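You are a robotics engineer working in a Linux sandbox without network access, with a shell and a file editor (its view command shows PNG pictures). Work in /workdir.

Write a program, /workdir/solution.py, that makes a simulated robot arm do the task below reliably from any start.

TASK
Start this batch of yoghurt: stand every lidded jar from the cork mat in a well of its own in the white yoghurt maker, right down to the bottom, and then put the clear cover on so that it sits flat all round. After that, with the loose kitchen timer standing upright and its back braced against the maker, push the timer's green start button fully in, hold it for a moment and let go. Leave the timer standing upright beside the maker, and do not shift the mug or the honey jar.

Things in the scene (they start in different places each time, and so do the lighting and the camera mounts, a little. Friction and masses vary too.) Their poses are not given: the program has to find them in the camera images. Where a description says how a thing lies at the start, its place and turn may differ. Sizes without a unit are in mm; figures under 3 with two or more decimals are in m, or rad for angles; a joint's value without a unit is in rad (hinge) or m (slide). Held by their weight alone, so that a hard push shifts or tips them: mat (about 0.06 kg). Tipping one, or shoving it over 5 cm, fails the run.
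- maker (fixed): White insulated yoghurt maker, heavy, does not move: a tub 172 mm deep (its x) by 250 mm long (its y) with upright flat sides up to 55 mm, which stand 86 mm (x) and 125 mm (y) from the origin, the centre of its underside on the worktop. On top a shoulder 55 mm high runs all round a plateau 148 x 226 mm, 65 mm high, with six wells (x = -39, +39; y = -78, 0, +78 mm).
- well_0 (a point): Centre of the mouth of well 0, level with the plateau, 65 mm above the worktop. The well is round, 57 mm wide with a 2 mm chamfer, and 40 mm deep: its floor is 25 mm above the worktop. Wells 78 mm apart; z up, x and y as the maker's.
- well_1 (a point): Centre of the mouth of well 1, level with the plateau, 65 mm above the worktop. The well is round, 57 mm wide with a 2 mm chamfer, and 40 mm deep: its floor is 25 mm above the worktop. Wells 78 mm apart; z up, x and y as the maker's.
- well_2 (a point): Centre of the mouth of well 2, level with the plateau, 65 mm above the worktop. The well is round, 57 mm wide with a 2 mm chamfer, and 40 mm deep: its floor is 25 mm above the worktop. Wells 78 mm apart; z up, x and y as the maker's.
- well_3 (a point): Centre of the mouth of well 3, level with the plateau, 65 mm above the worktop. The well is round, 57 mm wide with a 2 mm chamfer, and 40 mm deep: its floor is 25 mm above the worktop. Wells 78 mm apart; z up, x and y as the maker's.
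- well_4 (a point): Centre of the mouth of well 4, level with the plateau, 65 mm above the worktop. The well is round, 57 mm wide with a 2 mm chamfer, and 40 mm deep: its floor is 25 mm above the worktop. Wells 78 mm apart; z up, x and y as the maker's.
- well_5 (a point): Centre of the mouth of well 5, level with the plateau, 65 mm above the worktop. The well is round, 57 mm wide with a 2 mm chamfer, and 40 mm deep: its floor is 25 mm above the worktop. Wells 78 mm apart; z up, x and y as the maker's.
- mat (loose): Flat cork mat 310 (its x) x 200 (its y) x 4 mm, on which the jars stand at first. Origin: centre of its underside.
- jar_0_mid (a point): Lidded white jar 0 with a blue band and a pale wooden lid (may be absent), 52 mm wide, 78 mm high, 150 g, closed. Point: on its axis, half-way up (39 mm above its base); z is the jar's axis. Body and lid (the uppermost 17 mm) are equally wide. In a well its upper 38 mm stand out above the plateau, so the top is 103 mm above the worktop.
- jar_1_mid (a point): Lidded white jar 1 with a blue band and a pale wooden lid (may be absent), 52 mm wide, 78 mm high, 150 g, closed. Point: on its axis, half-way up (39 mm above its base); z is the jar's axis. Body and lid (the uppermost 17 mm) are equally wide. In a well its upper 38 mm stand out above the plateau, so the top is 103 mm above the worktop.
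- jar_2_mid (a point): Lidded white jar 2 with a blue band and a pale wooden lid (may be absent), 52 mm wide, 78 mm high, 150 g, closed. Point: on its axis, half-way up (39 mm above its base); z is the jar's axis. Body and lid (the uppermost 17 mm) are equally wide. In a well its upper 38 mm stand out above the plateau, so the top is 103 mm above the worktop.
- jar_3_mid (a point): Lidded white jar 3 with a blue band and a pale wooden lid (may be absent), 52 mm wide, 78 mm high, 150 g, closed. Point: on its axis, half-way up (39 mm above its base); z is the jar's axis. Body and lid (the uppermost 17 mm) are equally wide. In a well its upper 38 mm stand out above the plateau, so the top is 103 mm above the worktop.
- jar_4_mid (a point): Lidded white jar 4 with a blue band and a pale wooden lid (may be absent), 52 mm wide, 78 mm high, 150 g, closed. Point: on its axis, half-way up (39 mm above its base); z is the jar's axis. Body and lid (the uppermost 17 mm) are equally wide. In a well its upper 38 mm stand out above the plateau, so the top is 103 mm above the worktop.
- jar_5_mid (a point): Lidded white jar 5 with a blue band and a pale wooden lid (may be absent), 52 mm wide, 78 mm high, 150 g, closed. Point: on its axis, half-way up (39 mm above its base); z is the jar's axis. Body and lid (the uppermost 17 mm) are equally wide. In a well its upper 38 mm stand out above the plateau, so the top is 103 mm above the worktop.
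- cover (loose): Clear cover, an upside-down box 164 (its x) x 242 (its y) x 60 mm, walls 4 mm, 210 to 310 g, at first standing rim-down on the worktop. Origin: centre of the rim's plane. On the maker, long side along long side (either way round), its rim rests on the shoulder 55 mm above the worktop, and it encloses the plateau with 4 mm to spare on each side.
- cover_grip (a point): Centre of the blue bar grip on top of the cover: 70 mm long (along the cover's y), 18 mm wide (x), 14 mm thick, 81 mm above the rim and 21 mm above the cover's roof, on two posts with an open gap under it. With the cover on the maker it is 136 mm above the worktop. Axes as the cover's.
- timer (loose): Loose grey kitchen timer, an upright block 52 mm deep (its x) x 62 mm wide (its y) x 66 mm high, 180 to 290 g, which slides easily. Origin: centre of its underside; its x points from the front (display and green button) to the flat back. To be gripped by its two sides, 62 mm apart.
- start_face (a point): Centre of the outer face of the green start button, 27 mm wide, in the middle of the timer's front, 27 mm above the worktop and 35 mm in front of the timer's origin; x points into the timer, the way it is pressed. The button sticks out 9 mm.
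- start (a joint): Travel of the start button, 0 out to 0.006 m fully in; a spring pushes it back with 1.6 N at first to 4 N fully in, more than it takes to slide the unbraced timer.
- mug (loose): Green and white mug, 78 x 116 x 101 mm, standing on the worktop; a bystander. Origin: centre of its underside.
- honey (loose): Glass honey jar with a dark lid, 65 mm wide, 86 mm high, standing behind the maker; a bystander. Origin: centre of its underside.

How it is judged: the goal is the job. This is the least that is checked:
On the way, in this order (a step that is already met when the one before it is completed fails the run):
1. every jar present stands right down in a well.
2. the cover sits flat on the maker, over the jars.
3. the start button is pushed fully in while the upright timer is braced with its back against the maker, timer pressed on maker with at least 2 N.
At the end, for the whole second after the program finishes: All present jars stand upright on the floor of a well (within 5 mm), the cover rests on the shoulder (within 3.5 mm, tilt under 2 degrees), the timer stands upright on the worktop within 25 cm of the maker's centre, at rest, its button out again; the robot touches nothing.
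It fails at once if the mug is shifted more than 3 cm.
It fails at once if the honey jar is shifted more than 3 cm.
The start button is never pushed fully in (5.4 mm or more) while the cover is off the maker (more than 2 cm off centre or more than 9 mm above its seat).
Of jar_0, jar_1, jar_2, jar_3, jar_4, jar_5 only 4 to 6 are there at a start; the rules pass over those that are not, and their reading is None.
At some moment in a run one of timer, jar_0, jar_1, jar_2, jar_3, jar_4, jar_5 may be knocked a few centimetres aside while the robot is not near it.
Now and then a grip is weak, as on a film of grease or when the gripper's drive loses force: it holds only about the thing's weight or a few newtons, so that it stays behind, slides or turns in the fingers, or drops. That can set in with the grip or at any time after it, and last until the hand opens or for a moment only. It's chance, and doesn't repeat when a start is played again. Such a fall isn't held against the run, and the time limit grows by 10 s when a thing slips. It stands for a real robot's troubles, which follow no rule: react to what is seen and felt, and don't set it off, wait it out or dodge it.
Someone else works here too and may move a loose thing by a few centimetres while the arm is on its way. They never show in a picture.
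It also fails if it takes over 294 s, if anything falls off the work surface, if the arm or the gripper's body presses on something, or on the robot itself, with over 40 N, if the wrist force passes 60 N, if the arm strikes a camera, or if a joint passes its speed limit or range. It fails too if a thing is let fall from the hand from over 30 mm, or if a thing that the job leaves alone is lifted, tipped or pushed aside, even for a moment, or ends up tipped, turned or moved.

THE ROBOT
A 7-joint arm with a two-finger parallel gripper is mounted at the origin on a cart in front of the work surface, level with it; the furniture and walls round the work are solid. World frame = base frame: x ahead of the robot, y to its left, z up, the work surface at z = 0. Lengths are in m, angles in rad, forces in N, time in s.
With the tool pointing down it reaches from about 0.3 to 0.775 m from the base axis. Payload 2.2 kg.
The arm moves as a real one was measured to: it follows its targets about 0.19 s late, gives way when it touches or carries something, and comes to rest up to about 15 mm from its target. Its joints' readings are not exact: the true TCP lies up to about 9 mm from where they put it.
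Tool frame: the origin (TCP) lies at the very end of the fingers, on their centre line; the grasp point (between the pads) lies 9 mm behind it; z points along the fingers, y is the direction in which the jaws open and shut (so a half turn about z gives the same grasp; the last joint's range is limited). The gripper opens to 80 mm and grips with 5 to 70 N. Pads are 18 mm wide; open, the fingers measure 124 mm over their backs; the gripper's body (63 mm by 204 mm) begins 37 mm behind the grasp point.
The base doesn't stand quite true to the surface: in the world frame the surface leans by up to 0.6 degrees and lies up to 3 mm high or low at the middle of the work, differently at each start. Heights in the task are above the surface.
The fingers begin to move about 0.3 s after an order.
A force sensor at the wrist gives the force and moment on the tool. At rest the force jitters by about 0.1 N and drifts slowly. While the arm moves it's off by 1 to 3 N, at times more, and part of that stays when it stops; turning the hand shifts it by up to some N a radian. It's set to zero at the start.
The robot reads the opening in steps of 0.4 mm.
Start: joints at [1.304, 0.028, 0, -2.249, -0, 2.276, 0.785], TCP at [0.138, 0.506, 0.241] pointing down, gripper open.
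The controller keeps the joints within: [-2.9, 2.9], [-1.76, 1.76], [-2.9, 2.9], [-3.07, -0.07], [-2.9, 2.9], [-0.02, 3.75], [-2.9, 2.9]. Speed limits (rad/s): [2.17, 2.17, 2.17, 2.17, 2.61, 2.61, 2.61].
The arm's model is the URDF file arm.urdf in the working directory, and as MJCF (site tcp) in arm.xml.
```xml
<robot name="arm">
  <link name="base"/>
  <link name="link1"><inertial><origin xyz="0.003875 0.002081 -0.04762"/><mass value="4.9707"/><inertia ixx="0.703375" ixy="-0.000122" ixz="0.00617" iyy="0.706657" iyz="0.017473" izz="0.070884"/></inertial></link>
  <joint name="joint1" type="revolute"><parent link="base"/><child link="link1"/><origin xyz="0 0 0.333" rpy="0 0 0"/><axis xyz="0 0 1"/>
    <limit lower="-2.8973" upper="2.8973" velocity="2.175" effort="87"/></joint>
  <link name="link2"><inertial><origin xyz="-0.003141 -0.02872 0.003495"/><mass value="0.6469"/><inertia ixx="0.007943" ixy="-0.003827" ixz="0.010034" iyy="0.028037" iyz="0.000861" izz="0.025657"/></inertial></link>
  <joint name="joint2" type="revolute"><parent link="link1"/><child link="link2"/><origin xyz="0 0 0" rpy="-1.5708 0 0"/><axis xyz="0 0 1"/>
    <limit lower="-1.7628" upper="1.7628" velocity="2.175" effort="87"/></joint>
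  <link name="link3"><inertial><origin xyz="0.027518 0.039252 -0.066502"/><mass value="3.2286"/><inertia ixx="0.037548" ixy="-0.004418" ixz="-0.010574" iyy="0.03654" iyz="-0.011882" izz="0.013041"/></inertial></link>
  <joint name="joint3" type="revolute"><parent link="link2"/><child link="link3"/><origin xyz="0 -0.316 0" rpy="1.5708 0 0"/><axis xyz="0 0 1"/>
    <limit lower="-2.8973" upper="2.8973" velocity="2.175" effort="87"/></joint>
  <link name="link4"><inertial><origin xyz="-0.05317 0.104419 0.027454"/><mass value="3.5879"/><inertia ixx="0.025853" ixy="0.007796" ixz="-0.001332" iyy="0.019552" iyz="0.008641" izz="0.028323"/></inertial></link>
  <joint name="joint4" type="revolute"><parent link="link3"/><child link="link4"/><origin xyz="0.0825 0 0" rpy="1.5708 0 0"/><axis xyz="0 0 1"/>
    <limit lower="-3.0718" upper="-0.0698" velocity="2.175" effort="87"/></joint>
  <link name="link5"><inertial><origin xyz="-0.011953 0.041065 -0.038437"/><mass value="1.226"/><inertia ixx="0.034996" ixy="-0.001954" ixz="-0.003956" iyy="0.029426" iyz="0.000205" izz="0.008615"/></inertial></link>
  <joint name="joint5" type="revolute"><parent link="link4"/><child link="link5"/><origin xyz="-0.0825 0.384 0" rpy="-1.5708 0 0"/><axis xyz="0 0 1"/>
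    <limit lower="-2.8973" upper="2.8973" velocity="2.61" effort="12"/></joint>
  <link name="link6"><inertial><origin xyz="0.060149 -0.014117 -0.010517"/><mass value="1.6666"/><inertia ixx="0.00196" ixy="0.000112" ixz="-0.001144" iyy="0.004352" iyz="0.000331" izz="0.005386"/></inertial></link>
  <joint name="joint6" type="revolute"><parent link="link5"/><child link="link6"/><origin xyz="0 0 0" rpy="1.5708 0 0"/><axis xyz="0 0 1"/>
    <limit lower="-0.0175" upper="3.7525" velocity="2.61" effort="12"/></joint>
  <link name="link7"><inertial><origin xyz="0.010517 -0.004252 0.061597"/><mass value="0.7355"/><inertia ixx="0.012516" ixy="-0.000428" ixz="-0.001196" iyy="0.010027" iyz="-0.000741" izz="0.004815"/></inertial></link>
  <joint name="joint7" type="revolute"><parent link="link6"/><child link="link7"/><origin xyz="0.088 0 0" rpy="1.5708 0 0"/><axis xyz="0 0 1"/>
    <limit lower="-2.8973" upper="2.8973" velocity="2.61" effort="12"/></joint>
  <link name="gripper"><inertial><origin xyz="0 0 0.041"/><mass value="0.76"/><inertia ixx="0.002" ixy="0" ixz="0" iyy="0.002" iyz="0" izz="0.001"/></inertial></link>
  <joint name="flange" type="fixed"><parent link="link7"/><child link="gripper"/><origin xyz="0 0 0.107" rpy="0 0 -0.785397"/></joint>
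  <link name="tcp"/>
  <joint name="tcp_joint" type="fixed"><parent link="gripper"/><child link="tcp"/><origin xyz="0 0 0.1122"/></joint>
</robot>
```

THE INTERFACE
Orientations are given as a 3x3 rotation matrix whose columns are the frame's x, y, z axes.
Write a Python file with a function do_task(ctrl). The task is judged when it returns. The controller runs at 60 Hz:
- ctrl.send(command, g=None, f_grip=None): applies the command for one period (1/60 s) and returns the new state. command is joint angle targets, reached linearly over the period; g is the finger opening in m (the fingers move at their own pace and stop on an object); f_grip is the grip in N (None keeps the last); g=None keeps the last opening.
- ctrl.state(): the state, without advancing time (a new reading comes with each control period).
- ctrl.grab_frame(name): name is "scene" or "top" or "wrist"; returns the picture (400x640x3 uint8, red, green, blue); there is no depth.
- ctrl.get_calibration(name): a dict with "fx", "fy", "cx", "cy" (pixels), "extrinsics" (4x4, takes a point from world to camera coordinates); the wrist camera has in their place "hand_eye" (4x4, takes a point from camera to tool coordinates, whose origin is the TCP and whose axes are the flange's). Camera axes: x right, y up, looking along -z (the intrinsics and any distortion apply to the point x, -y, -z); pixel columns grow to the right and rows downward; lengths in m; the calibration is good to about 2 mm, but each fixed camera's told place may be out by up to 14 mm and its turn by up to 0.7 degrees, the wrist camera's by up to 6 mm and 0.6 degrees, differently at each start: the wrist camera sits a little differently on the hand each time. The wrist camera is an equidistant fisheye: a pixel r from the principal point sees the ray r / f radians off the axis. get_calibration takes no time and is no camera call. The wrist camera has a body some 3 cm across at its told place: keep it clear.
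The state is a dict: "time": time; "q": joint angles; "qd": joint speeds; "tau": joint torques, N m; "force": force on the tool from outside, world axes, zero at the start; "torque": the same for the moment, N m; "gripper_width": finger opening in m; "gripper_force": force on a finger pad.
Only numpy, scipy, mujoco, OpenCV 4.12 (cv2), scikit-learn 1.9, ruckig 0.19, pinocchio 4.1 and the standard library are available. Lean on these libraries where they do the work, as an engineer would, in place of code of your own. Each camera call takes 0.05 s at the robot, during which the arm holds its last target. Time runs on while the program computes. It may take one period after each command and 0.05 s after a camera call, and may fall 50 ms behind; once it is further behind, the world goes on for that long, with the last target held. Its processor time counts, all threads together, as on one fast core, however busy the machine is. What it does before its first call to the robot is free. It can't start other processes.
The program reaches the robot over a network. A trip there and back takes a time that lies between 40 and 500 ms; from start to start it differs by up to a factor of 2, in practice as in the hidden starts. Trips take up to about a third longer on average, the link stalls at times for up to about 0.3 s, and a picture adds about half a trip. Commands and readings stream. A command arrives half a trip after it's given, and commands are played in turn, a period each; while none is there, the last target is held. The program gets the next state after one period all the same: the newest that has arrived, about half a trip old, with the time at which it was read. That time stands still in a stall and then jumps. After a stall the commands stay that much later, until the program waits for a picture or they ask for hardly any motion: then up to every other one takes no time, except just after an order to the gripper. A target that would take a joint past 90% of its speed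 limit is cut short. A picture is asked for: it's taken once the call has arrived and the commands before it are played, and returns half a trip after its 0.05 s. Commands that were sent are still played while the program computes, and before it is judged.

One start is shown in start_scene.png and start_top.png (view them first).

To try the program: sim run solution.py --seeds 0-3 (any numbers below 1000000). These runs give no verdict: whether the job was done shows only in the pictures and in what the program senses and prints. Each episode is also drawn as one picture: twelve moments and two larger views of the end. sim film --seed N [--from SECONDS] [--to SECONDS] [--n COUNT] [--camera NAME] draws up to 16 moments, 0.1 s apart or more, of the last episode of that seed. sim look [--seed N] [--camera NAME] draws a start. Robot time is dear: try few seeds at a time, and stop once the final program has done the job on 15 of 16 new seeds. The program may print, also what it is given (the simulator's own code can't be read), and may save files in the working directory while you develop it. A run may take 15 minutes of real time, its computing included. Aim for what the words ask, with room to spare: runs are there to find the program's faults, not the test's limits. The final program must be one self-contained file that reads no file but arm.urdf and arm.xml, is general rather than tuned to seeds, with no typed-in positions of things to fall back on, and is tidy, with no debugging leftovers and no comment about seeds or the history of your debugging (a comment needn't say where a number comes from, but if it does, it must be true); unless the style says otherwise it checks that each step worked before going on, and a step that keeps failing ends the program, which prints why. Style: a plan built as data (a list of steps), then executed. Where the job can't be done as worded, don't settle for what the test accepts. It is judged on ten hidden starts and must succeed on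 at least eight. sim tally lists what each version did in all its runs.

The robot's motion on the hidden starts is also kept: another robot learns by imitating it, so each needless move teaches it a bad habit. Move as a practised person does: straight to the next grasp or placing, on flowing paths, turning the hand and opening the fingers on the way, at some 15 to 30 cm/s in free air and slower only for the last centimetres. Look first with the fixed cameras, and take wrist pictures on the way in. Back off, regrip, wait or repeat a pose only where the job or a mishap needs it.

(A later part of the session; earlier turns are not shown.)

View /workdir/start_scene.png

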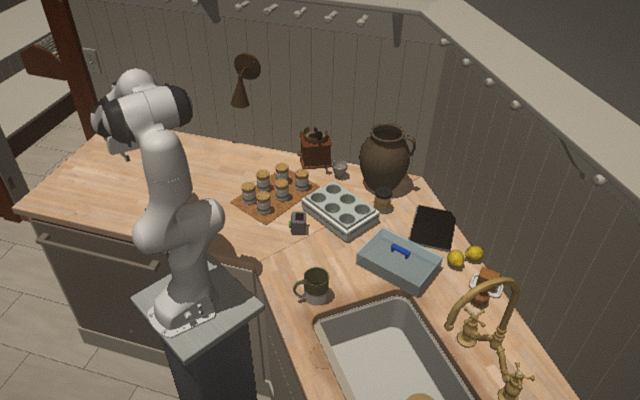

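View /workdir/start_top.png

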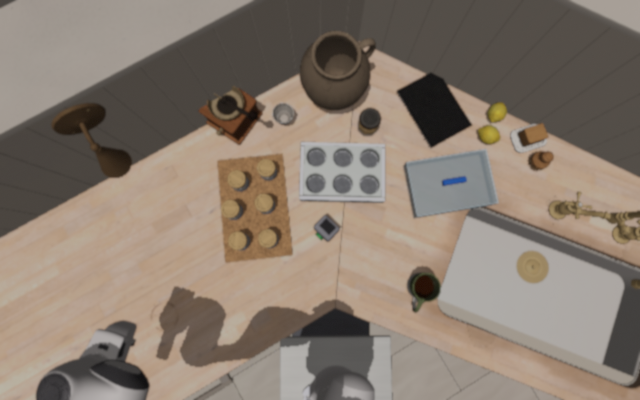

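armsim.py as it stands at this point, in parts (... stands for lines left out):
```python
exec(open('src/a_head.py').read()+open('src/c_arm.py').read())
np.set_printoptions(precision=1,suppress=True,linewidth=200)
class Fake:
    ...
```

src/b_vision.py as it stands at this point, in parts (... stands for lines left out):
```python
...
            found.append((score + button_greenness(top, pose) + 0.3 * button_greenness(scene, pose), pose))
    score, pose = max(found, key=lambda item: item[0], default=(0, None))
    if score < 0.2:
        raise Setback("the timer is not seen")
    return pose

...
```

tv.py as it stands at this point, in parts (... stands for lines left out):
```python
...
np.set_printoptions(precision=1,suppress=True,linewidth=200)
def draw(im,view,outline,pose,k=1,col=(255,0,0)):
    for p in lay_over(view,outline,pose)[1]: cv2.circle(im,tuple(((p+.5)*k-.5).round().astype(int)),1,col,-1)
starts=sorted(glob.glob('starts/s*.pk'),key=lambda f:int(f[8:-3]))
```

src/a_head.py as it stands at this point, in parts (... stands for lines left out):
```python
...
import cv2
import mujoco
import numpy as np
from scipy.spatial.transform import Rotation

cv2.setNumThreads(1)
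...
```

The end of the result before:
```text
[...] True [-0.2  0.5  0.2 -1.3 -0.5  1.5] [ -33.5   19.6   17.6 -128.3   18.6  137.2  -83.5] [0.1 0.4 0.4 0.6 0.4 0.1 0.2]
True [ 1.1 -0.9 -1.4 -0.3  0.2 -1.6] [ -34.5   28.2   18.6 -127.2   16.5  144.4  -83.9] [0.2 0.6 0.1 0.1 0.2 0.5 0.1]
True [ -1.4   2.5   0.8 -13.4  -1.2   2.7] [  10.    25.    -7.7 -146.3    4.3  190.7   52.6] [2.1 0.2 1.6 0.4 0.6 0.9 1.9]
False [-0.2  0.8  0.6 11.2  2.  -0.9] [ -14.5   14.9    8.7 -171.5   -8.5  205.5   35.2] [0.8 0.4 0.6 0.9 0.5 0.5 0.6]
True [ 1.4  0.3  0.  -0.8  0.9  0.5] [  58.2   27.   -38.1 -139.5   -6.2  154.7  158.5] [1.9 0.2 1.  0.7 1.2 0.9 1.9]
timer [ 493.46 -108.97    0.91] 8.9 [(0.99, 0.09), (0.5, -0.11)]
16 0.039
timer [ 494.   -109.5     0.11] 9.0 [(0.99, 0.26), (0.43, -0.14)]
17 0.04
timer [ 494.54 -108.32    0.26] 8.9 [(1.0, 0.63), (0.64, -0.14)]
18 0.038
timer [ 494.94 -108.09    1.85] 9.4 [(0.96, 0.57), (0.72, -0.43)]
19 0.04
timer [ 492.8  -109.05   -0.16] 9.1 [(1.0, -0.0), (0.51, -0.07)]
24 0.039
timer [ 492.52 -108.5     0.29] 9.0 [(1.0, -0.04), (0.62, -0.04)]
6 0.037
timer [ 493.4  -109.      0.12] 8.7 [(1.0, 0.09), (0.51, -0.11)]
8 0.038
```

```bash
cd /workdir; python - <<'E'
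s=open('src/c_arm.py').read()
s=s.replace("FREE_SPEED, TURN_SPEED, TILT_SPEED, JOINT_SPEED = 0.27, 1.3, 0.5, 1.9","FREE_SPEED, TURN_SPEED, TILT_SPEED = 0.27, 1.2, 0.35\nJOINT_SPEEDS = np.array([1.2] * 4 + [1.4, 1.4, 1.8])")
s=s.replace('''            times.append(times[-1] + max(np.linalg.norm(change[:3]) / speed, abs(change[3]) / TURN_SPEED,
                                         np.linalg.norm(change[4:]) / TILT_SPEED, 1e-3))''','''            tilt = np.linalg.norm([*change[4:], change[3] * (pose[4] + poses[-1][4]) / 2])
            times.append(times[-1] + max(np.linalg.norm(change[:3]) / speed, abs(change[3]) / TURN_SPEED,
                                         tilt / TILT_SPEED, 1e-3))''')
a=s.index("        order_at =");b=s.index("    def hold")
s=s[:a]+'''        end = len(path) - 1
        order_at = min(end, when * RATE + (end if when < 0 else 0))
        unloaded, progress, pace = self.force, 0.0, 1.0
        while progress < end:
            goal = self.solve(self.goal, [np.interp(progress + pace, np.arange(end + 1), values) for values in path.T])
            haste = max(1.0, (np.abs(goal - self.goal) * RATE / JOINT_SPEEDS).max())
            progress, pace = progress + pace / haste, min(1.0, 1.05 * pace / haste)
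            order, fingers = (fingers, NO_ORDER) if progress >= order_at else (NO_ORDER, fingers)
            steer = self.fresh and np.linalg.norm(self.force - unloaded) < 3
            self.tick(self.goal + (goal - self.goal) / haste, order, steer)
            if guard and guard():
                self.rate = np.zeros(7)
                return True
        return False

'''+s[b:]
s=s.replace("(None, None)","NO_ORDER").replace("FULLY_OPEN = 80 * MM","FULLY_OPEN = 80 * MM\nNO_ORDER = None, None").replace('''        self.forces = deque([self.state["force"]], 4)''','''        self.forces = deque([self.state["force"]], 4)
        self.fresh = True  # whether the last period brought a new reading''')
s=s.replace('''    def pose(self, q=None):''','''    def pose(self, q=None):''').replace("pose = [np","pose = [np")
s=s.replace("def stance_frame(pose):\n","def stance_frame(pose):\n")
open('src/c_arm.py','w').write(s)
E
cat > src/d_world.py <<'E'
# ---------------------------------------------------------------- room for the hand

def footprint(size, step=1.0):
    """Points covering a thing's underside, at most a step apart."""
    return lattice(*(np.linspace(-side / 2, side / 2, int(side / step) + 2) for side in size[:2]), [0])


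def finger_points(opening):
    """The outside of the two fingers, each an array of points in the tool frame."""
    sections = ((0, 9, 15), (-18, 9, 15), (-27, 10.5, 22), (-46, 10.5, 22))  # z, half-width, thickness
    finger = np.vstack([lattice((-x, 0, x), (0, y / 2, y), [z]) for z, x, y in sections]) * MM + [0, opening / 2, 0]
    return finger, finger * [1, -1, 1]


BODY_POINTS = np.vstack([footprint(np.array([63, 204]) * MM, 12 * MM) - 46 * MM * UP,
                         lattice((-31.5, 31.5), span(102, 17), [-100]) * MM, circle(55 * MM, -140 * MM, around(16))])
JAR_POINTS = np.vstack([circle(JAR_RADIUS, z, around(16)) for z in (0, JAR_HEIGHT)])


class Terrain:
    """A height map of upright convex solids, each given by points round it and its height."""
    CELL, CORNER, SHAPE = 2.5 * MM, np.array([-0.1, -0.8]), (440, 640)

    def __init__(self, solids):
        self.maps = {0: np.full(self.SHAPE, -1, np.float32)}
        for points, height in sorted(solids, key=lambda solid: solid[1]):
            cv2.fillConvexPoly(self.maps[0], cv2.convexHull(self.cells(points)[:, ::-1].copy()), float(height))

    def cells(self, points):
        return np.clip(np.round((points[:, :2] - self.CORNER) / self.CELL), 0, np.subtract(self.SHAPE, 1)).astype(np.int32)

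    def overrun(self, points, margin):
        """How far the points must rise to keep the margin from every solid."""
        if margin not in self.maps:
            size = 2 * round(margin / self.CELL) + 1
            self.maps[margin] = cv2.dilate(self.maps[0], cv2.getStructuringElement(cv2.MORPH_ELLIPSE, (size, size)))
        return (self.maps[margin][tuple(self.cells(points).T)] + margin - points[:, 2]).max()

    def room(self, points):
        """The widest of a few margins that the points keep; negative if they are inside a solid."""
        return next((margin for margin in (15 * MM, 10 * MM, 7.5 * MM, 5 * MM, 2.5 * MM, 0)
                     if self.overrun(points, margin) <= 0), -5 * MM)


def crowding(room):
    """The cost of little room, on a par with radians of turning the hand."""
    return np.interp(room, np.array([-5, 0, 2.5, 5, 7.5, 10, 15]) * MM, [30, 10, 5, 2.5, 1, 0.3, 0])


def upper_hull(heights):
    """Indices of the corners of the lowest concave profile over evenly spaced heights."""
    corners = [0]
    while corners[-1] < len(heights) - 1:
        ahead = np.arange(len(heights) - 1, corners[-1], -1)
        corners.append(ahead[np.argmax((heights[ahead] - heights[corners[-1]]) / (ahead - corners[-1]))])
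    return corners


# ---------------------------------------------------------------- what is known of the scene

class World:
    """Where things are believed to be, and the cameras that tell."""

    def __init__(self, arm):
        self.arm = arm
        self.calibration = {name: arm.ctrl.get_calibration(name) for name in ("top", "scene", "wrist")}
        self.mounts = {name: np.linalg.inv(self.calibration[name]["extrinsics"]) for name in ("top", "scene")}
        self.hand_eye = find_hand_eye(arm.picture("wrist"), self.calibration["wrist"])
        self.top, scene = self.fixed_view("top"), self.fixed_view("scene")
        self.maker = find_maker(self.top, *WORKSPACE, span(87 * DEG, 3 * DEG))
        gap = find_maker(scene, self.maker[:3, 3], 0.19, [heading(self.maker)])[:3, 3] - self.maker[:3, 3]
        scene.eye -= gap
        self.mat = find_mat(self.top)
        self.jars = find_jars_on_mat(self.top, self.mat)  # bases of the jars still to be loaded
        self.filled = set()  # wells with a jar
        self.cover = find_bar(self.top, *WORKSPACE)
        if self.cover is None:
            raise Setback("the cover is not seen")
        self.mug = find_mug(self.top, self.maker)
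        self.timer = find_timer(self.top, scene, self.maker, self.mug)
        self.clutter = self.find_clutter()
        self.maker[:3, 3] += gap / 2
        self.shift_top_camera(gap / 2)
        # Uncertainty of the maker's pose, the joints' offsets and the wrist camera's pose about the TCP.
        self.covariance = np.diag(np.square([*spread(20, 3, 0.3, 3), *[0.5 * DEG] * 7, *spread(0.3, 0.3, 0.35, 0.2)]))
        self.maker_measured = False

    def fixed_view(self, name):
        return View(self.arm.picture(name), self.calibration[name], self.mounts[name])

    def shift_top_camera(self, shift):
        """Correct the top camera's told place, and with it all that was found from there."""
        self.top.eye += shift
        self.jars = [jar + shift for jar in self.jars]
        for pose in (self.mounts["top"], self.mat, self.cover, self.mug, self.timer):
            pose[:3, 3] += shift

    def find_clutter(self):
        """How dark the top picture is outside the known things: what stands there may be tall."""
        for points, height in self.solids() + [(apply(self.mat, footprint(MAT_SIZE + 15 * MM)), 0)]:
            self.top.hide(np.vstack([points, points * [1, 1, 0] + height * UP]))
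        bright = np.percentile(self.top.read(self.top.light, Patch(self.maker[:3, 3], 0.3, 0, 0.01).points), 75)
        darkness = np.clip((bright - self.top.light - 0.35) / 0.4, 0, 1) * cv2.erode(self.top.clear, np.ones((7, 7)))
        return cv2.dilate(darkness.astype(np.float32), cv2.getStructuringElement(cv2.MORPH_ELLIPSE, (9, 9)))

    def clutter_under(self, points):
        """How many of the points hang over the clutter behind the work."""
        beyond = distance(points, np.zeros(3)) > distance(self.maker[:3, 3], np.zeros(3))
        return self.top.read(self.clutter, points[None])[0] @ beyond

    def well(self, index):
        """The middle of a well's floor."""
        return apply(self.maker, WELLS[index] + WELL_FLOOR * UP)

    def seat(self):
        """The cover's pose when it is on."""
        return self.maker @ upright(MAKER_SIZE[2] * UP)

    def solids(self, without=(), cover=None, jars=None):
        """The things in the hand's way; the cover's pose and the loose jars may be given other than they are."""
        def box(pose, size, height):
            return apply(pose, footprint(size)), pose[2, 3] + height

        cover = self.cover if cover is None else cover
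        bases = (self.jars if jars is None else jars) + [self.well(index) for index in self.filled]
        handle = self.mug @ upright((MUG_REACH / 2, 0, 0))
        things = {"maker": [box(self.maker, MAKER_SIZE, PLATEAU)],
                  "jars": [(base + JAR_POINTS[:16], base[2] + JAR_HEIGHT) for base in bases],
                  "cover": [box(cover, COVER_SIZE, COVER_SIZE[2]), box(cover, BAR_SIZE, BAR_HEIGHT + BAR_SIZE[2] / 2)],
                  "timer": [box(self.timer, TIMER_SIZE, TIMER_SIZE[2])],
                  "mug": [(apply(self.mug, circle(MUG_RADIUS + 3 * MM, 0, around(16))), MUG_HEIGHT),
                          box(handle, np.array([MUG_REACH + 6 * MM, 24 * MM]), 0.9 * MUG_HEIGHT)]}
        return [solid for name, solids in things.items() if name not in without for solid in solids]

    def hand_points(self, opening):
        """Fingers, body and camera, in the tool frame."""
        camera = self.hand_eye[:3, 3] + lattice(*[(-16 * MM, 0, 16 * MM)] * 3)
        return np.vstack([*finger_points(opening), BODY_POINTS, camera])

    def wrist_view(self):
        """A wrist picture, taken once the arm has caught up with its commands; the hand is marked as hiding."""
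        self.arm.hold(0.1)
        view = View(self.arm.picture("wrist"), self.calibration["wrist"], self.hand_eye)
        for finger in finger_points(self.arm.width):
            view.hide(finger)
        view.hide(lattice((20 * MM, 31.5 * MM), span(90 * MM, 30 * MM), [-46 * MM]))
        view.aim(self.arm.tool() @ self.hand_eye)
        return view

    def measure_maker(self, view):
        """Refine the maker's pose, the joints' offsets and the wrist camera's pose together (a Kalman update)."""
        for index in self.filled:
            view.hide(self.well(index) + JAR_POINTS + (PLATEAU - WELL_FLOOR) * UP * (JAR_POINTS[:, 2:] == 0))
        guess, doubt = self.maker, spread(2, 2, 0.7, 0.7)
        if not self.maker_measured:
            shifts = lattice(span(36 * MM, 3 * MM), span(36 * MM, 3 * MM), span(6 * MM, 6 * MM))
            guess, doubt = seek(view, maker_outline, [guess], shifts, 3.5)[1], spread(6, 6, 1.2, 2)
            guess = fit(view, maker_outline, guess, doubt, (8, 6, 5, 4, 4)).pose
        found = fit(view, maker_outline, guess, doubt, (4, 3, 2.5, 2, 1.5, 1.2))
        DBG(('maker',twist_between(self.maker, found.pose)*1000,found.matched,round(found.share,2)))
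        if found.matched < 50 or found.share < 0.35:
            return
        tool, origin = self.arm.tool(), self.maker[:3, 3]
        axes, lever = tool[:3, :3], origin - tool[:3, 3]
        by_camera = np.block([[axes, np.cross(axes.T, lever).T], [np.zeros((3, 3)), axes]])
        sensitivity = np.hstack([np.eye(6), -self.arm.jacobian(origin), -by_camera])
        noise = 2 * np.linalg.inv(found.information + np.diag(doubt ** -2)) + np.diag(spread(0.25, 0.3, 0.1, 0.1) ** 2)
        gain = self.covariance @ sensitivity.T @ np.linalg.inv(sensitivity @ self.covariance @ sensitivity.T + noise)
        change = gain @ twist_between(self.maker, found.pose)
        self.covariance -= gain @ sensitivity @ self.covariance
        self.maker = nudged(self.maker, change[:6])
        self.arm.offsets += change[6:13]
        self.hand_eye = nudged(np.eye(4), change[13:]) @ self.hand_eye
        view.aim(self.arm.tool() @ self.hand_eye)
        DBG(('  kf',twist_between(np.eye(4),self.maker)*1000,self.arm.offsets*1000))
        if not self.maker_measured:
            self.shift_top_camera(change[:3] * [1, 1, 0])
        self.maker_measured = True

    def measure_held(self, view, outline, held, doubt):
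        """The pose in the tool frame of the thing in the hand, which may have slid or turned; None if not seen."""
        view.aim(self.hand_eye)
        found = fit(view, outline, held, doubt)
        DBG(('held',twist_between(held, found.pose)*1000,found.pose[:3,3]*1000,found.matched,round(found.share,2)))
        return found.pose if found.share > 0.5 else None


E
cat > src/e_job.py <<'E'
# ---------------------------------------------------------------- the steps

JAR_GRIP_DEPTH, JAR_OPENING, WELL_OPENING, BAR_OPENING = 25 * MM, 76 * MM, 63 * MM, 50 * MM
GRIP_FORCE = 40
HOVER = 40 * MM  # of the fingertips above a thing while it is looked at
TRAVEL_MARGIN = 20 * MM
LEAN = 20 * DEG  # keeps the hand's body and camera off the cover
FINGERTIP = 8 * MM  # from the TCP to the leaning fingertips' leading edge
PRESS_FORCE = 9
# Ways to grip the timer by its sides: TCP in the timer's frame, the hand's yaw to it, and its pitch.
TIMER_GRIPS = [stance((-6 * MM, 0, 42 * MM), 0), stance((-6 * MM, 0, 42 * MM), np.pi),
               stance((0, 0, 38 * MM), 0, LEAN), stance((-3 * MM, 0, 40 * MM), np.pi, -0.7 * LEAN)]


def stance_on(thing, local, near_yaw):
    """A stance given in an upright thing's frame, in the world; of its equal yaws, the nearest to near_yaw."""
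    return stance(apply(thing, local[:3]), near_yaw + wrap(heading(thing) + local[3] - near_yaw), local[4])


def stance_holding(held, place, yaw):
    """The stance that puts the held thing (its pose in the tool frame) upright at a place."""
    pose = stance(np.zeros(3), yaw, np.arctan2(held[0, 2], -held[2, 2]))
    pose[:3] = place - apply(stance_frame(pose), held[:3, 3])
    return pose


def yaw_choices(place, base=0.0, step=15 * DEG):
    """The yaws, base plus whole steps, that the last joint allows at a place."""
    yaws = base + span(2 * np.pi, step)
    return yaws[np.abs(yaws - np.arctan2(place[1], place[0]) - np.pi / 4) < 2.72]


class Job:
    """The actions that a plan's steps name. Each may be called again after a Setback."""

    def __init__(self, arm, world):
        self.arm, self.world = arm, world
        self.held = None  # pose in the tool frame of the thing in the hand
        self.held_width = 0.0

    # ---- getting about and gripping

    def route(self, goal, points, terrain, lift=0.0):
        """Legs to a stance, no higher than the things on the way ask for, and round the clutter."""
        start = self.arm.pose()
        if distance(start[:3], goal[:3]) < 25 * MM and abs(start[3] - goal[3]) < 0.3 and start[2] > goal[2] - 10 * MM:
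            return [(goal, FREE_SPEED / 2)]
        share = np.linspace(0, 1, 17)[:, None]
        inward = -np.r_[(start + goal)[:2] / np.linalg.norm((start + goal)[:2]), np.zeros(4)]
        for bow in (0, 0.04, 0.08):
            poses = start + share * (goal - start) + bow * (1 - np.abs(2 * share - 1)) * inward
            clouds = [apply(stance_frame(pose), points) for pose in poses]
            clutter = [self.world.clutter_under(cloud) for cloud in clouds]
            if max(clutter) < max(clutter[0], clutter[-1]) + 3:
                break
        heights = poses[:, 2] + np.maximum(0, [terrain.overrun(cloud, TRAVEL_MARGIN) for cloud in clouds])
        heights[0] = max(heights[0], start[2] + lift)
        corners = upper_hull(heights)
        poses[:, 2] = np.interp(np.arange(len(poses)), corners, heights[corners])
        stops = sorted({*corners, len(poses) // 2})
        return [(poses[index], FREE_SPEED if index else 0.18) for index in stops] + [(goal, 0.15)]

    def travel(self, goal, opening):
        """Take the empty hand to a stance, setting the fingers on the way."""
        legs = self.route(goal, self.world.hand_points(max(opening, self.arm.width)), Terrain(self.world.solids()))
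        clear_after = np.linalg.norm((legs[0][0] - self.arm.pose())[:3]) / legs[0][1]
        if self.arm.move(legs, self.arm.bump(15), (opening, GRIP_FORCE), clear_after):
            self.back_off()
            raise Setback("the hand ran into something")

    def carry(self, goal, shape, name):
        """Take the held thing, with these points on its outside, to a stance."""
        points = np.vstack([self.world.hand_points(self.held_width), apply(self.held, shape)])
        legs = self.route(goal, points, Terrain(self.world.solids(without=[name])), 15 * MM)
        bumped = self.arm.bump(16)
        if self.arm.move(legs, lambda: self.lost() or bumped()):
            self.check_grip()
            self.back_off()
            raise Setback(f"the {name} ran into something")

    def back_off(self):
        """After an unexpected touch: go back the way the hand came, and up."""
        back = self.arm.pose(self.arm.state["q"])
        back[:3] += 10 * MM * self.arm.force / np.linalg.norm(self.arm.force)
        self.arm.move([(back, 0.1), (raised(back, HOVER), 0.12)])

    def lost(self):
        return self.arm.width < self.held_width - 6 * MM

    def check_grip(self):
        if self.lost():
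            self.held, self.arm.load = None, 0.0
            raise Setback("it slipped from the fingers")

    def grasp(self, pose, thing, width, weight):
        """Come down on a thing from above it and close the fingers on it."""
        arm = self.arm
        above = np.r_[pose[:2], (pose[2] + 2 * arm.pose()[2]) / 3, pose[3:]]
        opening = arm.width
        if arm.move([(above, 0.1), (pose, 0.1)], arm.bump(8), (0.0, GRIP_FORCE), -0.35, blend=0.3):
            arm.hold(0.1, fingers=(opening, None))
            self.back_off()
            raise Setback("the fingers came down on something")
        widths = deque(maxlen=5)

        def closed():
            widths.extend([arm.width] * arm.fresh)
            return len(widths) == 5 and np.ptp(widths) < 0.9 * MM and arm.width < opening - 4 * MM

        if not arm.hold(1.5, closed) or abs(arm.width - width) > 4 * MM:
            found = arm.width
            arm.hold(0.6, fingers=(opening, None))
            raise Setback(f"the fingers closed to {found / MM:.0f} mm, not {width / MM:.0f} mm")
        held = np.linalg.inv(arm.tool()) @ thing
        DBG(('grasp',held[:3,3]*1000,arm.width,arm.state['gripper_force'],arm.force))
        held[1, 3] = 0
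        self.held, self.held_width, arm.load = held, width, weight

    def release(self, opening):
        self.held, self.arm.load = None, 0.0
        self.arm.ease_off((opening, None))
        if not self.arm.hold(1.5, lambda: self.arm.width > self.held_width + 4 * MM):
            raise Setback("the fingers do not open")

    def held_pose(self):
        return self.arm.tool() @ self.held

    def lower_onto(self, pose, limit, speed):
        """Lower the held thing to where it should rest; the height above that at which it is stopped."""
        start = self.arm.pose()
        over = np.r_[pose[:2], start[2] - 4 * MM, pose[3:]]
        self.arm.touch([(over, 0.05), (raised(pose, 5 * MM), speed), (raised(pose, -9 * MM), 0.025)], -UP, limit)
        DBG(('lower',(self.arm.pose(self.arm.state['q'])-pose)*1000,self.arm.force))
        return self.arm.tool()[2, 3] - pose[2]

    # ---- jars

    def yaw_costs(self, place, opening, terrain, base=0.0):
        """The yaws open to the upright hand at a place, and how cramped it is at each."""
        yaws, points = yaw_choices(place, base), self.world.hand_points(opening)
        clouds = [apply(stance_frame(stance(place, yaw)), points) for yaw in yaws]
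        return yaws, np.array([crowding(terrain.room(cloud)) + 0.4 * self.world.clutter_under(cloud) for cloud in clouds])

    def well_yaw_costs(self, well):
        world = self.world
        place = world.well(well) + (JAR_HEIGHT - JAR_GRIP_DEPTH) * UP
        yaws, costs = self.yaw_costs(place, WELL_OPENING, Terrain(world.solids(without=["maker"])), heading(world.maker))
        if not world.maker_measured:
            to_middle = world.maker[:3, 3] - place
            costs += 1.5 * np.maximum(0, np.abs(wrap(yaws - np.arctan2(to_middle[1], to_middle[0]))) - 60 * DEG)
        return yaws, costs

    def jar_grip(self, jar, well):
        """The stance for gripping a jar that leaves room and needs little turning, now and at the well."""
        place = jar + (JAR_HEIGHT - JAR_GRIP_DEPTH) * UP
        others = [other for other in self.world.jars if other is not jar]
        yaws, costs = self.yaw_costs(place, JAR_OPENING, Terrain(self.world.solids(jars=others)), self.arm.pose()[3] % (15 * DEG))
        well_yaws, well_costs = self.well_yaw_costs(well)
        onward = (well_costs + 0.6 * np.abs(yaws[:, None] - well_yaws)).min(1)
        return stance(place, yaws[np.argmin(costs + onward + 0.7 * np.abs(yaws - self.arm.pose()[3]))])

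    def update_jars(self, view, centre):
        """Put the jars seen round a place in the stead of the nearest known ones; returns those seen."""
        world = self.world
        seen = [pose[:3, 3] for pose in measure_jars(view, centre, 0.11)]
        seen = [jar for jar in seen if not within(world.maker, MAKER_SIZE, jar)]
        if seen:
            gaps = np.array([distance(seen, jar) for jar in world.jars])
            rows, columns = linear_sum_assignment(np.minimum(gaps, 0.08) ** 2)
            replaced = {row for row, column in zip(rows, columns) if gaps[row, column] < 0.08}
            world.jars = [jar for row, jar in enumerate(world.jars) if row not in replaced] + seen
        return seen

    def pick_jar(self, well):
        world = self.world
        jar = min(world.jars, key=lambda base: distance(base, world.well(well)))
        grip = self.jar_grip(jar, well)
        for _ in range(3):
            self.travel(raised(grip, JAR_GRIP_DEPTH + HOVER), JAR_OPENING)
            expected = jar
            jar = min(self.update_jars(world.wrist_view(), expected), key=partial(distance, expected), default=None)
            if jar is None:
                raise Setback("no jar is seen under the hand")
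            grip = self.jar_grip(jar, well)
            if distance(jar, expected) < 25 * MM and abs(grip[3] - self.arm.pose()[3]) < 20 * DEG:
                break
        self.grasp(grip, upright(jar), 2 * JAR_RADIUS, JAR_WEIGHT)
        world.jars = [other for other in world.jars if other is not jar]

    def insert_jar(self, well):
        arm, world = self.arm, self.world
        yaws, costs = self.well_yaw_costs(well)
        yaw = yaws[np.argmin(costs + 0.6 * np.abs(yaws - arm.pose()[3]))]
        depth = PLATEAU - WELL_FLOOR
        self.carry(raised(stance_holding(self.held, world.well(well), yaw), depth + TRAVEL_MARGIN + MM), JAR_POINTS, "jar")
        maker_view = world.wrist_view()
        held = world.measure_held(maker_view, jar_outline, self.held, np.array([2 * MM, MM, 2 * MM, 0.3 * DEG, DEG, 0.1 * DEG]))
        self.check_grip()
        if held is None:
            raise Setback("the jar is not seen in the hand")
        self.held = held
        maker_view.hide(apply(held, JAR_POINTS * [1.05, 1.05, 1]))
        maker_view.aim(arm.tool() @ world.hand_eye)
        world.measure_maker(maker_view)
        if not world.maker_measured:
            raise Setback("the wells are not seen")
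        if self.lower_onto(stance_holding(held, world.well(well), yaw), 4.5, 0.06) > 5 * MM:
            arm.move([(raised(arm.pose(arm.state["q"]), TRAVEL_MARGIN), 0.1)])
            raise Setback("the jar caught on the well's rim")
        self.release(WELL_OPENING)
        world.filled.add(well)

    def load_jar(self, well):
        if self.held is None:
            self.pick_jar(well)
        try:
            self.insert_jar(well)
        except Setback:
            if self.held is None:
                self.world.jars.append(self.arm.tool()[:3, 3] * [1, 1, 0] + MAT_SIZE[2] * UP)
            raise

    def check_mat(self):
        """From above the cover, where the arm hides nothing, see that no jar is left; else steps to load it."""
        world = self.world
        self.travel(raised(self.cover_grip(), HOVER + 17 * MM), BAR_OPENING)
        world.jars = find_jars_on_mat(world.fixed_view("top"), world.mat)
        if world.jars:
            return jar_steps(world) + [Step("check_mat")]
        return []

    # ---- cover

    def cover_yaw_on(self, yaw):
        """The hand's yaw with the cover on the maker that is nearest to this one."""
        yaws = yaw_choices(self.world.maker[:3, 3], heading(self.world.maker) + np.pi / 2, np.pi)
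        return yaws[np.abs(yaws - yaw).argmin()]

    def cover_grip(self):
        cover, now = self.world.cover, self.arm.pose()[3]
        place = apply(cover, (BAR_HEIGHT - 10 * MM) * UP)
        return stance(place, min(yaw_choices(place, heading(cover) + np.pi / 2, np.pi),
                                 key=lambda yaw: abs(yaw - now) + 2 * abs(self.cover_yaw_on(yaw) - yaw)))

    def see_cover(self):
        cover = measure_cover(self.world.wrist_view(), self.world.cover[:3, 3], 0.12)
        if cover is None:
            raise Setback("the cover is not seen")
        self.world.cover = cover

    def put_cover_on(self):
        arm, world = self.arm, self.world
        if self.held is None:
            for _ in range(3):
                hover = raised(self.cover_grip(), HOVER + 17 * MM)
                if np.abs(hover - arm.pose()).max() > 2 * MM or abs(arm.width - BAR_OPENING) > 5 * MM:
                    self.travel(hover, BAR_OPENING)
                self.see_cover()
                if distance(world.cover[:3, 3], hover[:3]) < 25 * MM:
                    break
            self.grasp(self.cover_grip(), world.cover, BAR_SIZE[0], COVER_WEIGHT)
            self.held[:3, :3] = self.squared(self.held[:3, :3])
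        yaw, seat = self.cover_yaw_on(arm.pose()[3]), world.seat()[:3, 3]
        clear = WELL_FLOOR + JAR_HEIGHT + TRAVEL_MARGIN - MAKER_SIZE[2]
        self.carry(raised(stance_holding(self.held, seat, yaw), clear), footprint(COVER_SIZE, 20 * MM), "cover")
        held = world.measure_held(world.wrist_view(), cover_outline, self.held, spread(1.5, 1.5, 0.7, 0.5))
        self.check_grip()
        if held is not None:
            self.held = held
        yaw -= wrap(heading(stance_frame(stance(seat, yaw)) @ self.held) - heading(world.maker), np.pi)
        if self.lower_onto(stance_holding(self.held, seat, yaw), 7, 0.07) > 4 * MM:
            arm.move([(raised(arm.pose(arm.state["q"]), TRAVEL_MARGIN), 0.1)])
            raise Setback("the cover caught on the maker")
        world.cover = world.seat()
        self.release(BAR_OPENING)
        arm.move([(raised(arm.pose(), HOVER + 5 * MM), 0.15)])
        self.see_cover()
        error = twist_between(world.seat(), world.cover)
        DBG(('seat',error*1000))
        if error[2] > 3 * MM or np.linalg.norm(error[3:5]) > 1.5 * DEG:
            raise Setback("the cover does not sit flat")

    @staticmethod
    def squared(rotation):
        """A box's rotation in the tool frame once the pads have brought its nearest axis into line with the jaws."""
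        axis = rotation[:, np.abs(rotation[1]).argmax()]
        return Rotation.from_rotvec(np.cross(axis, [0, np.sign(axis[1]), 0])).as_matrix() @ rotation

    # ---- timer

    def braced(self, along):
        """The timer's pose with its back against the maker's near side."""
        return self.world.maker @ upright((-(MAKER_SIZE[0] + TIMER_SIZE[0]) / 2, along, 0))

    def press_stance(self, timer, grip_yaw, near_yaw, short_by=0.0):
        """The closed fingertips at the button's face; grip_yaw says on which side the camera is."""
        local = stance(BUTTON - [FINGERTIP + short_by, 0, 3 * MM], grip_yaw, LEAN * np.cos(grip_yaw))
        return stance_on(timer, local, near_yaw)

    def timer_plan(self, terrain):
        """The roomiest way, with least turning, to brace the timer: (grip, stance, place along the maker, room)."""
        arm, world = self.arm, self.world
        hand, now = world.hand_points(FULLY_OPEN), arm.pose()[3]
        here = apply(np.linalg.inv(world.maker), world.timer[:3, 3])[1]
        options = []
        for grip, along in product(TIMER_GRIPS, span(60 * MM, 30 * MM)):
            target = self.braced(along)
            end = stance_on(target, grip, np.pi / 4)
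            press = self.press_stance(target, grip[3], end[3], 20 * MM)
            on_mat = within(world.mat, MAT_SIZE, apply(target, footprint(TIMER_SIZE, 20 * MM)), 15 * MM).any()
            room_after = min(terrain.room(apply(stance_frame(pose), hand)) for pose in (end, press))
            start = stance_on(world.timer, grip, end[3])
            room = terrain.room(apply(stance_frame(start), hand))
            cost = 2 * crowding(room) + crowding(room_after + 3 * MM) + 10 * on_mat + 5 * abs(along - here) \
                + 0.5 * (abs(start[3] - now) + abs(end[3] - start[3])) + 0.3 * abs(grip[4])
            options.append((cost, grip, start, along, min(room, room_after + 5 * MM), [raised(start, HOVER), start, end]))
        for _, grip, start, along, room, poses in sorted(options, key=lambda option: option[0]):
            if arm.can_reach(poses):
                return grip, start, along, room
        raise Setback("the timer is out of reach")

    def see_timer(self, view):
        timer = measure_timer(view, self.world.timer[:3, 3] * [1, 1, 0], 0.1)
        if timer is None:
            raise Setback("the timer is not seen")
        self.world.timer = timer

    def look_at_maker(self):
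        """On the way to the timer, measure it and the maker from above."""
        world = self.world
        yaw = self.timer_plan(Terrain(world.solids(without=["timer"])))[1][3]
        middle = (world.maker[:3, 3] + world.timer[:3, 3]) / 2
        self.travel(stance(apply(upright(middle, yaw), (-25 * MM, 0, 0.2)), yaw), FULLY_OPEN)
        view = world.wrist_view()
        world.measure_maker(view)
        if not world.maker_measured:
            raise Setback("the wells are not seen")
        self.see_timer(view)

    def brace_timer(self):
        arm, world = self.arm, self.world
        if self.held is None:
            terrain = Terrain(world.solids(without=["timer"]))
            _, grip, _, _ = self.timer_plan(terrain)
            for _ in range(3):
                hover = raised(grip, TIMER_SIZE[2] + HOVER - grip[2])
                self.travel(hover, FULLY_OPEN)
                self.see_timer(world.wrist_view())
                local, grip, self.along, room = self.timer_plan(terrain)
                DBG(('timer plan',local*1000,self.along,room))
                if distance(grip[:3], hover[:3]) < 25 * MM and np.abs(grip - hover)[3:].max() < 20 * DEG:
                    break
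            if room < 2.5 * MM:
                raise Setback("there is no room for the hand at the timer")
            self.grasp(grip, world.timer, TIMER_SIZE[1], TIMER_WEIGHT)
            self.held[:3, :3] = self.squared(self.held[:3, :3])
        target = self.braced(self.along)
        inward = target[:3, 0]
        yaw = arm.pose()[3] + wrap(heading(target) - heading(self.held_pose()))
        self.carry(stance_holding(self.held, apply(target, (-25 * MM, 0, 10 * MM)), yaw), footprint(TIMER_SIZE, 10 * MM), "timer")
        held = world.measure_held(world.wrist_view(), timer_outline, self.held, spread(2, 2, 1, 0.5))
        self.check_grip()
        if held is not None:
            self.held = held
        legs = [(stance_holding(self.held, apply(target, (gap, 0, 3 * MM)), yaw), speed) for gap, speed in ((-6 * MM, 0.06), (12 * MM, 0.025))]
        arm.touch(legs, inward, 3.5)
        gap = (target[:3, 3] - self.held_pose()[:3, 3]) @ inward
        DBG(('gap',gap*1000,arm.force))
        down = arm.pose(arm.state["q"])
        if not arm.touch([(raised(down, -16 * MM), 0.025)], -UP, 4):
            raise Setback("the timer did not touch the worktop")
        world.timer = self.held_pose()
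        DBG(('timer down',twist_between(target,world.timer)*1000,arm.force))
        self.release(FULLY_OPEN)

    def press_start(self):
        arm, world = self.arm, self.world
        now = arm.pose()
        side = np.pi * (np.cos(now[3] - heading(world.maker)) < 0)
        ready = raised(self.press_stance(world.timer, side, now[3], 15 * MM), 20 * MM)
        if distance(now[:3], world.timer[:3, 3]) < 20 * MM:
            arm.move([(ready, 0.1)], arm.bump(10), (0.0, GRIP_FORCE), 0.3)
        else:
            self.travel(ready, 0.0)
        self.see_timer(world.wrist_view())
        timer = np.linalg.inv(world.maker) @ world.timer
        gap = -timer[0, 3] - (MAKER_SIZE[0] + TIMER_SIZE[0]) / 2
        DBG(('press gap',gap*1000,heading(timer)/DEG))
        if gap > 5 * MM or abs(heading(timer)) > 5 * DEG or abs(timer[1, 3]) > (MAKER_SIZE[1] - TIMER_SIZE[1]) / 2:
            return [Step("brace_timer"), Step("press_start")]
        if not arm.hold(1.2, lambda: arm.width < 3 * MM):
            raise Setback("the fingers do not close")
        inward = world.maker[:3, 0]
        at = partial(self.press_stance, world.timer, side, now[3])
        unloaded = arm.force
        pushed = arm.touch([(at(8 * MM), 0.08), (at(-gap - BUTTON_TRAVEL - 30 * MM), 0.025)], inward, PRESS_FORCE)
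        arm.hold(0.8)
        force = (unloaded - arm.force) @ inward
        travel = (arm.tool()[:3, 3] - at(-gap)[:3]) @ inward
        DBG(('press',force,travel*1000,(arm.pose(arm.state['q'])-at(0))*1000))
        arm.move([(at(15 * MM), 0.08), (raised(at(30 * MM), 70 * MM), 0.2)])
        if not pushed or force < PRESS_FORCE - 3 or abs(travel - BUTTON_TRAVEL) > 4 * MM:
            raise Setback(f"the button went in {travel / MM:.0f} mm under {force:.0f} N")
        return []

    def check_timer(self):
        self.see_timer(self.world.wrist_view())


# ---------------------------------------------------------------- the plan

Step = namedtuple("Step", "action arguments", defaults=[()])
ATTEMPTS, MOST_STEPS = 5, 30


def jar_steps(world):
    """A well for each loose jar: the nearest wells, filled from the far ones, so that no jar is carried over another."""
    free = sorted(set(range(len(WELLS))) - world.filled,
                  key=lambda well: (WELLS[well, 0], distance(world.well(well), world.mat[:3, 3])))
    return [Step("load_jar", (well,)) for well in reversed(free[:len(world.jars)])]


def build_plan(job):
    """The steps of the job. The timer is moved first if the cover would leave the hand no room to grip it."""
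    world = job.world
    *_, room = job.timer_plan(Terrain(world.solids(without=["timer", "jars"], cover=world.seat())))
    DBG(('late room',room))
    loading = jar_steps(world) + [Step("check_mat"), Step("put_cover_on")]
    if room < 10 * MM:
        return [Step("look_at_maker"), Step("brace_timer"), *loading, Step("press_start"), Step("check_timer")]
    return [*loading, Step("brace_timer"), Step("press_start"), Step("check_timer")]


def execute(job, plan):
    """Carry out the steps in turn; a step may return further steps, which are done next."""
    pending = deque(plan)
    for _ in range(MOST_STEPS):
        step = pending.popleft()
        for attempt in range(1, ATTEMPTS + 1):
            try:
                DBG((f"{job.arm.state['time']:.1f}", step))
                pending.extendleft(reversed(getattr(job, step.action)(*step.arguments) or []))
                break
            except Setback as setback:
                print(f"{job.arm.state['time']:.1f} s, {step.action}, attempt {attempt}: {setback}")
        else:
            raise Setback(f"{step.action} keeps failing")
        if not pending:
            return
    raise Setback("steps keep having to be done again")


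MODEL = mujoco.MjModel.from_xml_path("arm.xml")


def do_task(ctrl):
    arm = Arm(ctrl, MODEL)
    try:
        job = Job(arm, World(arm))
        execute(job, build_plan(job))
        print(f"Done after {arm.state['time']:.0f} s.")
    except Setback as setback:
        print(f"Stopped: {setback}.")
E
sed -i 's/^from scipy.spatial.transform/from scipy.optimize import linear_sum_assignment\nfrom scipy.spatial.transform/' src/a_head.py
cat > src/z_dev.py <<'E'


import pickle, os, time as _time
np.set_printoptions(precision=1, suppress=True, linewidth=200)
_do = do_task
class Rec:
    def __init__(s, c): s.c = c; s.log = []; s.fr = []; s.goals = []
    def state(s): return s.c.state()
    def get_calibration(s, n): return s.c.get_calibration(n)
    def send(s, q, g=None, f=None):
        r = s.c.send(q, g, f); s.log.append((np.array(q), r, g, ARM[0].goal.copy(), ARM[0].trim.copy())); return r
    def grab_frame(s, n):
        im = s.c.grab_frame(n); s.fr.append((n, im, s.c.state(), ARM[0].offsets.copy(), WORLD[0].__dict__.get('hand_eye'))); return im
ARM = []; WORLD = []
_ai, _wi = Arm.__init__, World.__init__
def _a(s, *a): ARM[:] = [s]; _ai(s, *a)
def _w(s, *a): WORLD[:] = [s]; _wi(s, *a)
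Arm.__init__, World.__init__ = _a, _w
def do_task(c):
    r = Rec(c)
    try: _do(r)
    finally:
        name = 'runs/%d.pk' % int(r.fr[0][1].sum()); print('saved', name)
        pickle.dump(dict(log=r.log, fr=r.fr, cal={n: c.get_calibration(n) for n in ('top', 'scene', 'wrist')}), open(name, 'wb'))
E
mkdir -p runs; cat > go.sh <<'E'
#!/bin/bash
cd /workdir; cat src/a_head.py src/b_vision.py <(echo; echo) src/c_arm.py src/d_world.py src/e_job.py src/z_dev.py > dev.py
[ -z "$1" ] && exit
sim run dev.py --seeds $1 > last.log; awk '/^seed .*:/{s=$2; sub(":","",s)} /saved/{system("mv "$2" runs/r"s".pk")}' last.log; cat last.log >> all.log
if [ -z "$2" ]; then cat last.log; else grep -E "^seed|peaks|attempt|Done|Stopped|Error|File|$2" last.log; fi
E
chmod +x go.sh; ./go.sh; cat > t6.py <<'E'
exec(open('dev.py').read())
import glob
class C:
    def __init__(s,o): s.o=o
    def state(s): return s.o['s']
    def get_calibration(s,n): return s.o['cal'][n]
    def grab_frame(s,n): return s.o[n]
from mont import mont
ims=[]
for f in sorted(glob.glob('starts/s*.pk'),key=lambda f:int(f[8:-3])):
    o=pickle.load(open(f,'rb'));t=_time.time();a=Arm(C(o),MODEL);w=World(a);j=Job(a,w);t1=_time.time();p=build_plan(j);t2=_time.time()
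    print(f,round(t1-t,2),round(t2-t1,2),int(heading(w.timer)/DEG),[s.action[:5]+str(s.arguments[0] if s.arguments else '') for s in p])
    g,st,al,room=j.timer_plan(Terrain(w.solids(without=["timer", "jars"], cover=w.seat())) if p[0].action=='load_jar' else Terrain(w.solids(without=['timer'])));print('    ',g[3:5]/DEG,st[3]/DEG,al,room,[int((lambda y,c:y[np.argmin(c+.3*abs(y-.8))])(*j.well_yaw_costs(k))/DEG) for k in(3,4,5)])
    im=o['top'].copy();im[...,0]=np.maximum(im[...,0],w.clutter*255);ims.append(im[40:300,130:530])
mont(ims,cols=4)
E
python t6.py
```

View /workdir/m.png

```text
late room 0.015
starts/s0.pk 0.32 0.02 0 ['load_3', 'load_4', 'load_5', 'load_0', 'load_1', 'load_2', 'check', 'put_c', 'brace', 'press', 'check']
     [ 0. 20.] 0.0 -0.06 0.015 [168, 183, 168]
late room -0.005
starts/s3.pk 0.25 0.02 -75 ['look_', 'brace', 'load_5', 'load_0', 'load_1', 'load_2', 'check', 'put_c', 'press', 'check']
     [180.   0.] 104.99999999999997 0.06 0.01 [46, 136, -58]
late room -0.005
starts/s4.pk 0.24 0.02 45 ['look_', 'brace', 'load_3', 'load_4', 'load_5', 'load_0', 'load_1', 'load_2', 'check', 'put_c', 'press', 'check']
     [0. 0.] 45.0 0.0 0.015 [155, 170, 170]
late room 0.015
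starts/s7.pk 0.27 0.02 119 ['load_4', 'load_5', 'load_0', 'load_1', 'load_2', 'check', 'put_c', 'brace', 'press', 'check']
     [ 0. 20.] 119.99999999999996 -0.06 0.015 [54, 114, -65]
late room -0.005
starts/s10.pk 0.27 0.02 29 ['look_', 'brace', 'load_4', 'load_5', 'load_0', 'load_1', 'load_2', 'check', 'put_c', 'press', 'check']
     [0. 0.] 29.99999999999999 -0.03 0.015 [157, 112, 172]
late room 0.0075
starts/s12.pk 0.27 0.02 -105 ['look_', 'brace', 'load_4', 'load_5', 'load_0', 'load_1', 'load_2', 'check', 'put_c', 'press', 'check']
     [180.   0.] 75.0 0.06 0.015 [37, 112, 187]
late room 0.015
starts/s14.pk 0.28 0.02 -90 ['load_5', 'load_0', 'load_1', 'load_2', 'check', 'put_c', 'brace', 'press', 'check']
     [180. -14.] 89.99999999999999 0.06 0.015 [187, 142, -52]
late room 0.0
starts/s18.pk 0.31 0.03 75 ['look_', 'brace', 'load_5', 'load_0', 'load_1', 'load_2', 'check', 'put_c', 'press', 'check']
     [0. 0.] 75.00000000000001 -0.06 0.0075 [50, 110, -69]
late room 0.0075
starts/s20.pk 0.31 0.04 14 ['look_', 'brace', 'load_5', 'load_0', 'load_1', 'load_2', 'check', 'put_c', 'press', 'check']
     [0. 0.] 15.000000000000009 -0.03 0.015 [46, 166, -73]
late room 0.0
starts/s23.pk 0.32 0.04 14 ['look_', 'brace', 'load_3', 'load_4', 'load_5', 'load_0', 'load_1', 'load_2', 'check', 'put_c', 'press', 'check']
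     [0. 0.] 15.000000000000009 -0.03 0.0075 [154, 169, 169]
late room 0.0075
starts/s24.pk 0.29 0.04 14 ['look_', 'brace', 'load_5', 'load_0', 'load_1', 'load_2', 'check', 'put_c', 'press', 'check']
     [0. 0.] 15.000000000000009 -0.06 0.015 [150, 180, 195]
late room -0.005
starts/s25.pk 0.32 0.02 45 ['look_', 'brace', 'load_5', 'load_0', 'load_1', 'load_2', 'check', 'put_c', 'press', 'check']
     [0. 0.] 45.0 -0.03 0.015 [162, 147, 192]
late room 0.015
starts/s27.pk 0.27 0.02 90 ['load_4', 'load_5', 'load_0', 'load_1', 'load_2', 'check', 'put_c', 'brace', 'press', 'check']
     [ 0. 20.] 90.0 -0.06 0.015 [56, 116, -63]
late room 0.015
starts/s30.pk 0.33 0.02 -15 ['load_5', 'load_0', 'load_1', 'load_2', 'check', 'put_c', 'brace', 'press', 'check']
     [180. -14.] 164.99999999999994 -0.06 0.015 [181, 166, -103]
late room -0.005
starts/s32.pk 0.26 0.02 105 ['look_', 'brace', 'load_4', 'load_5', 'load_0', 'load_1', 'load_2', 'check', 'put_c', 'press', 'check']
     [0. 0.] 104.99999999999999 -0.06 -0.005 [56, 116, -63]
late room 0.005
starts/s33.pk 0.34 0.02 75 ['look_', 'brace', 'load_4', 'load_5', 'load_0', 'load_1', 'load_2', 'check', 'put_c', 'press', 'check']
     [0. 0.] 74.99999999999999 -0.06 0.015 [159, 159, 174]
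```

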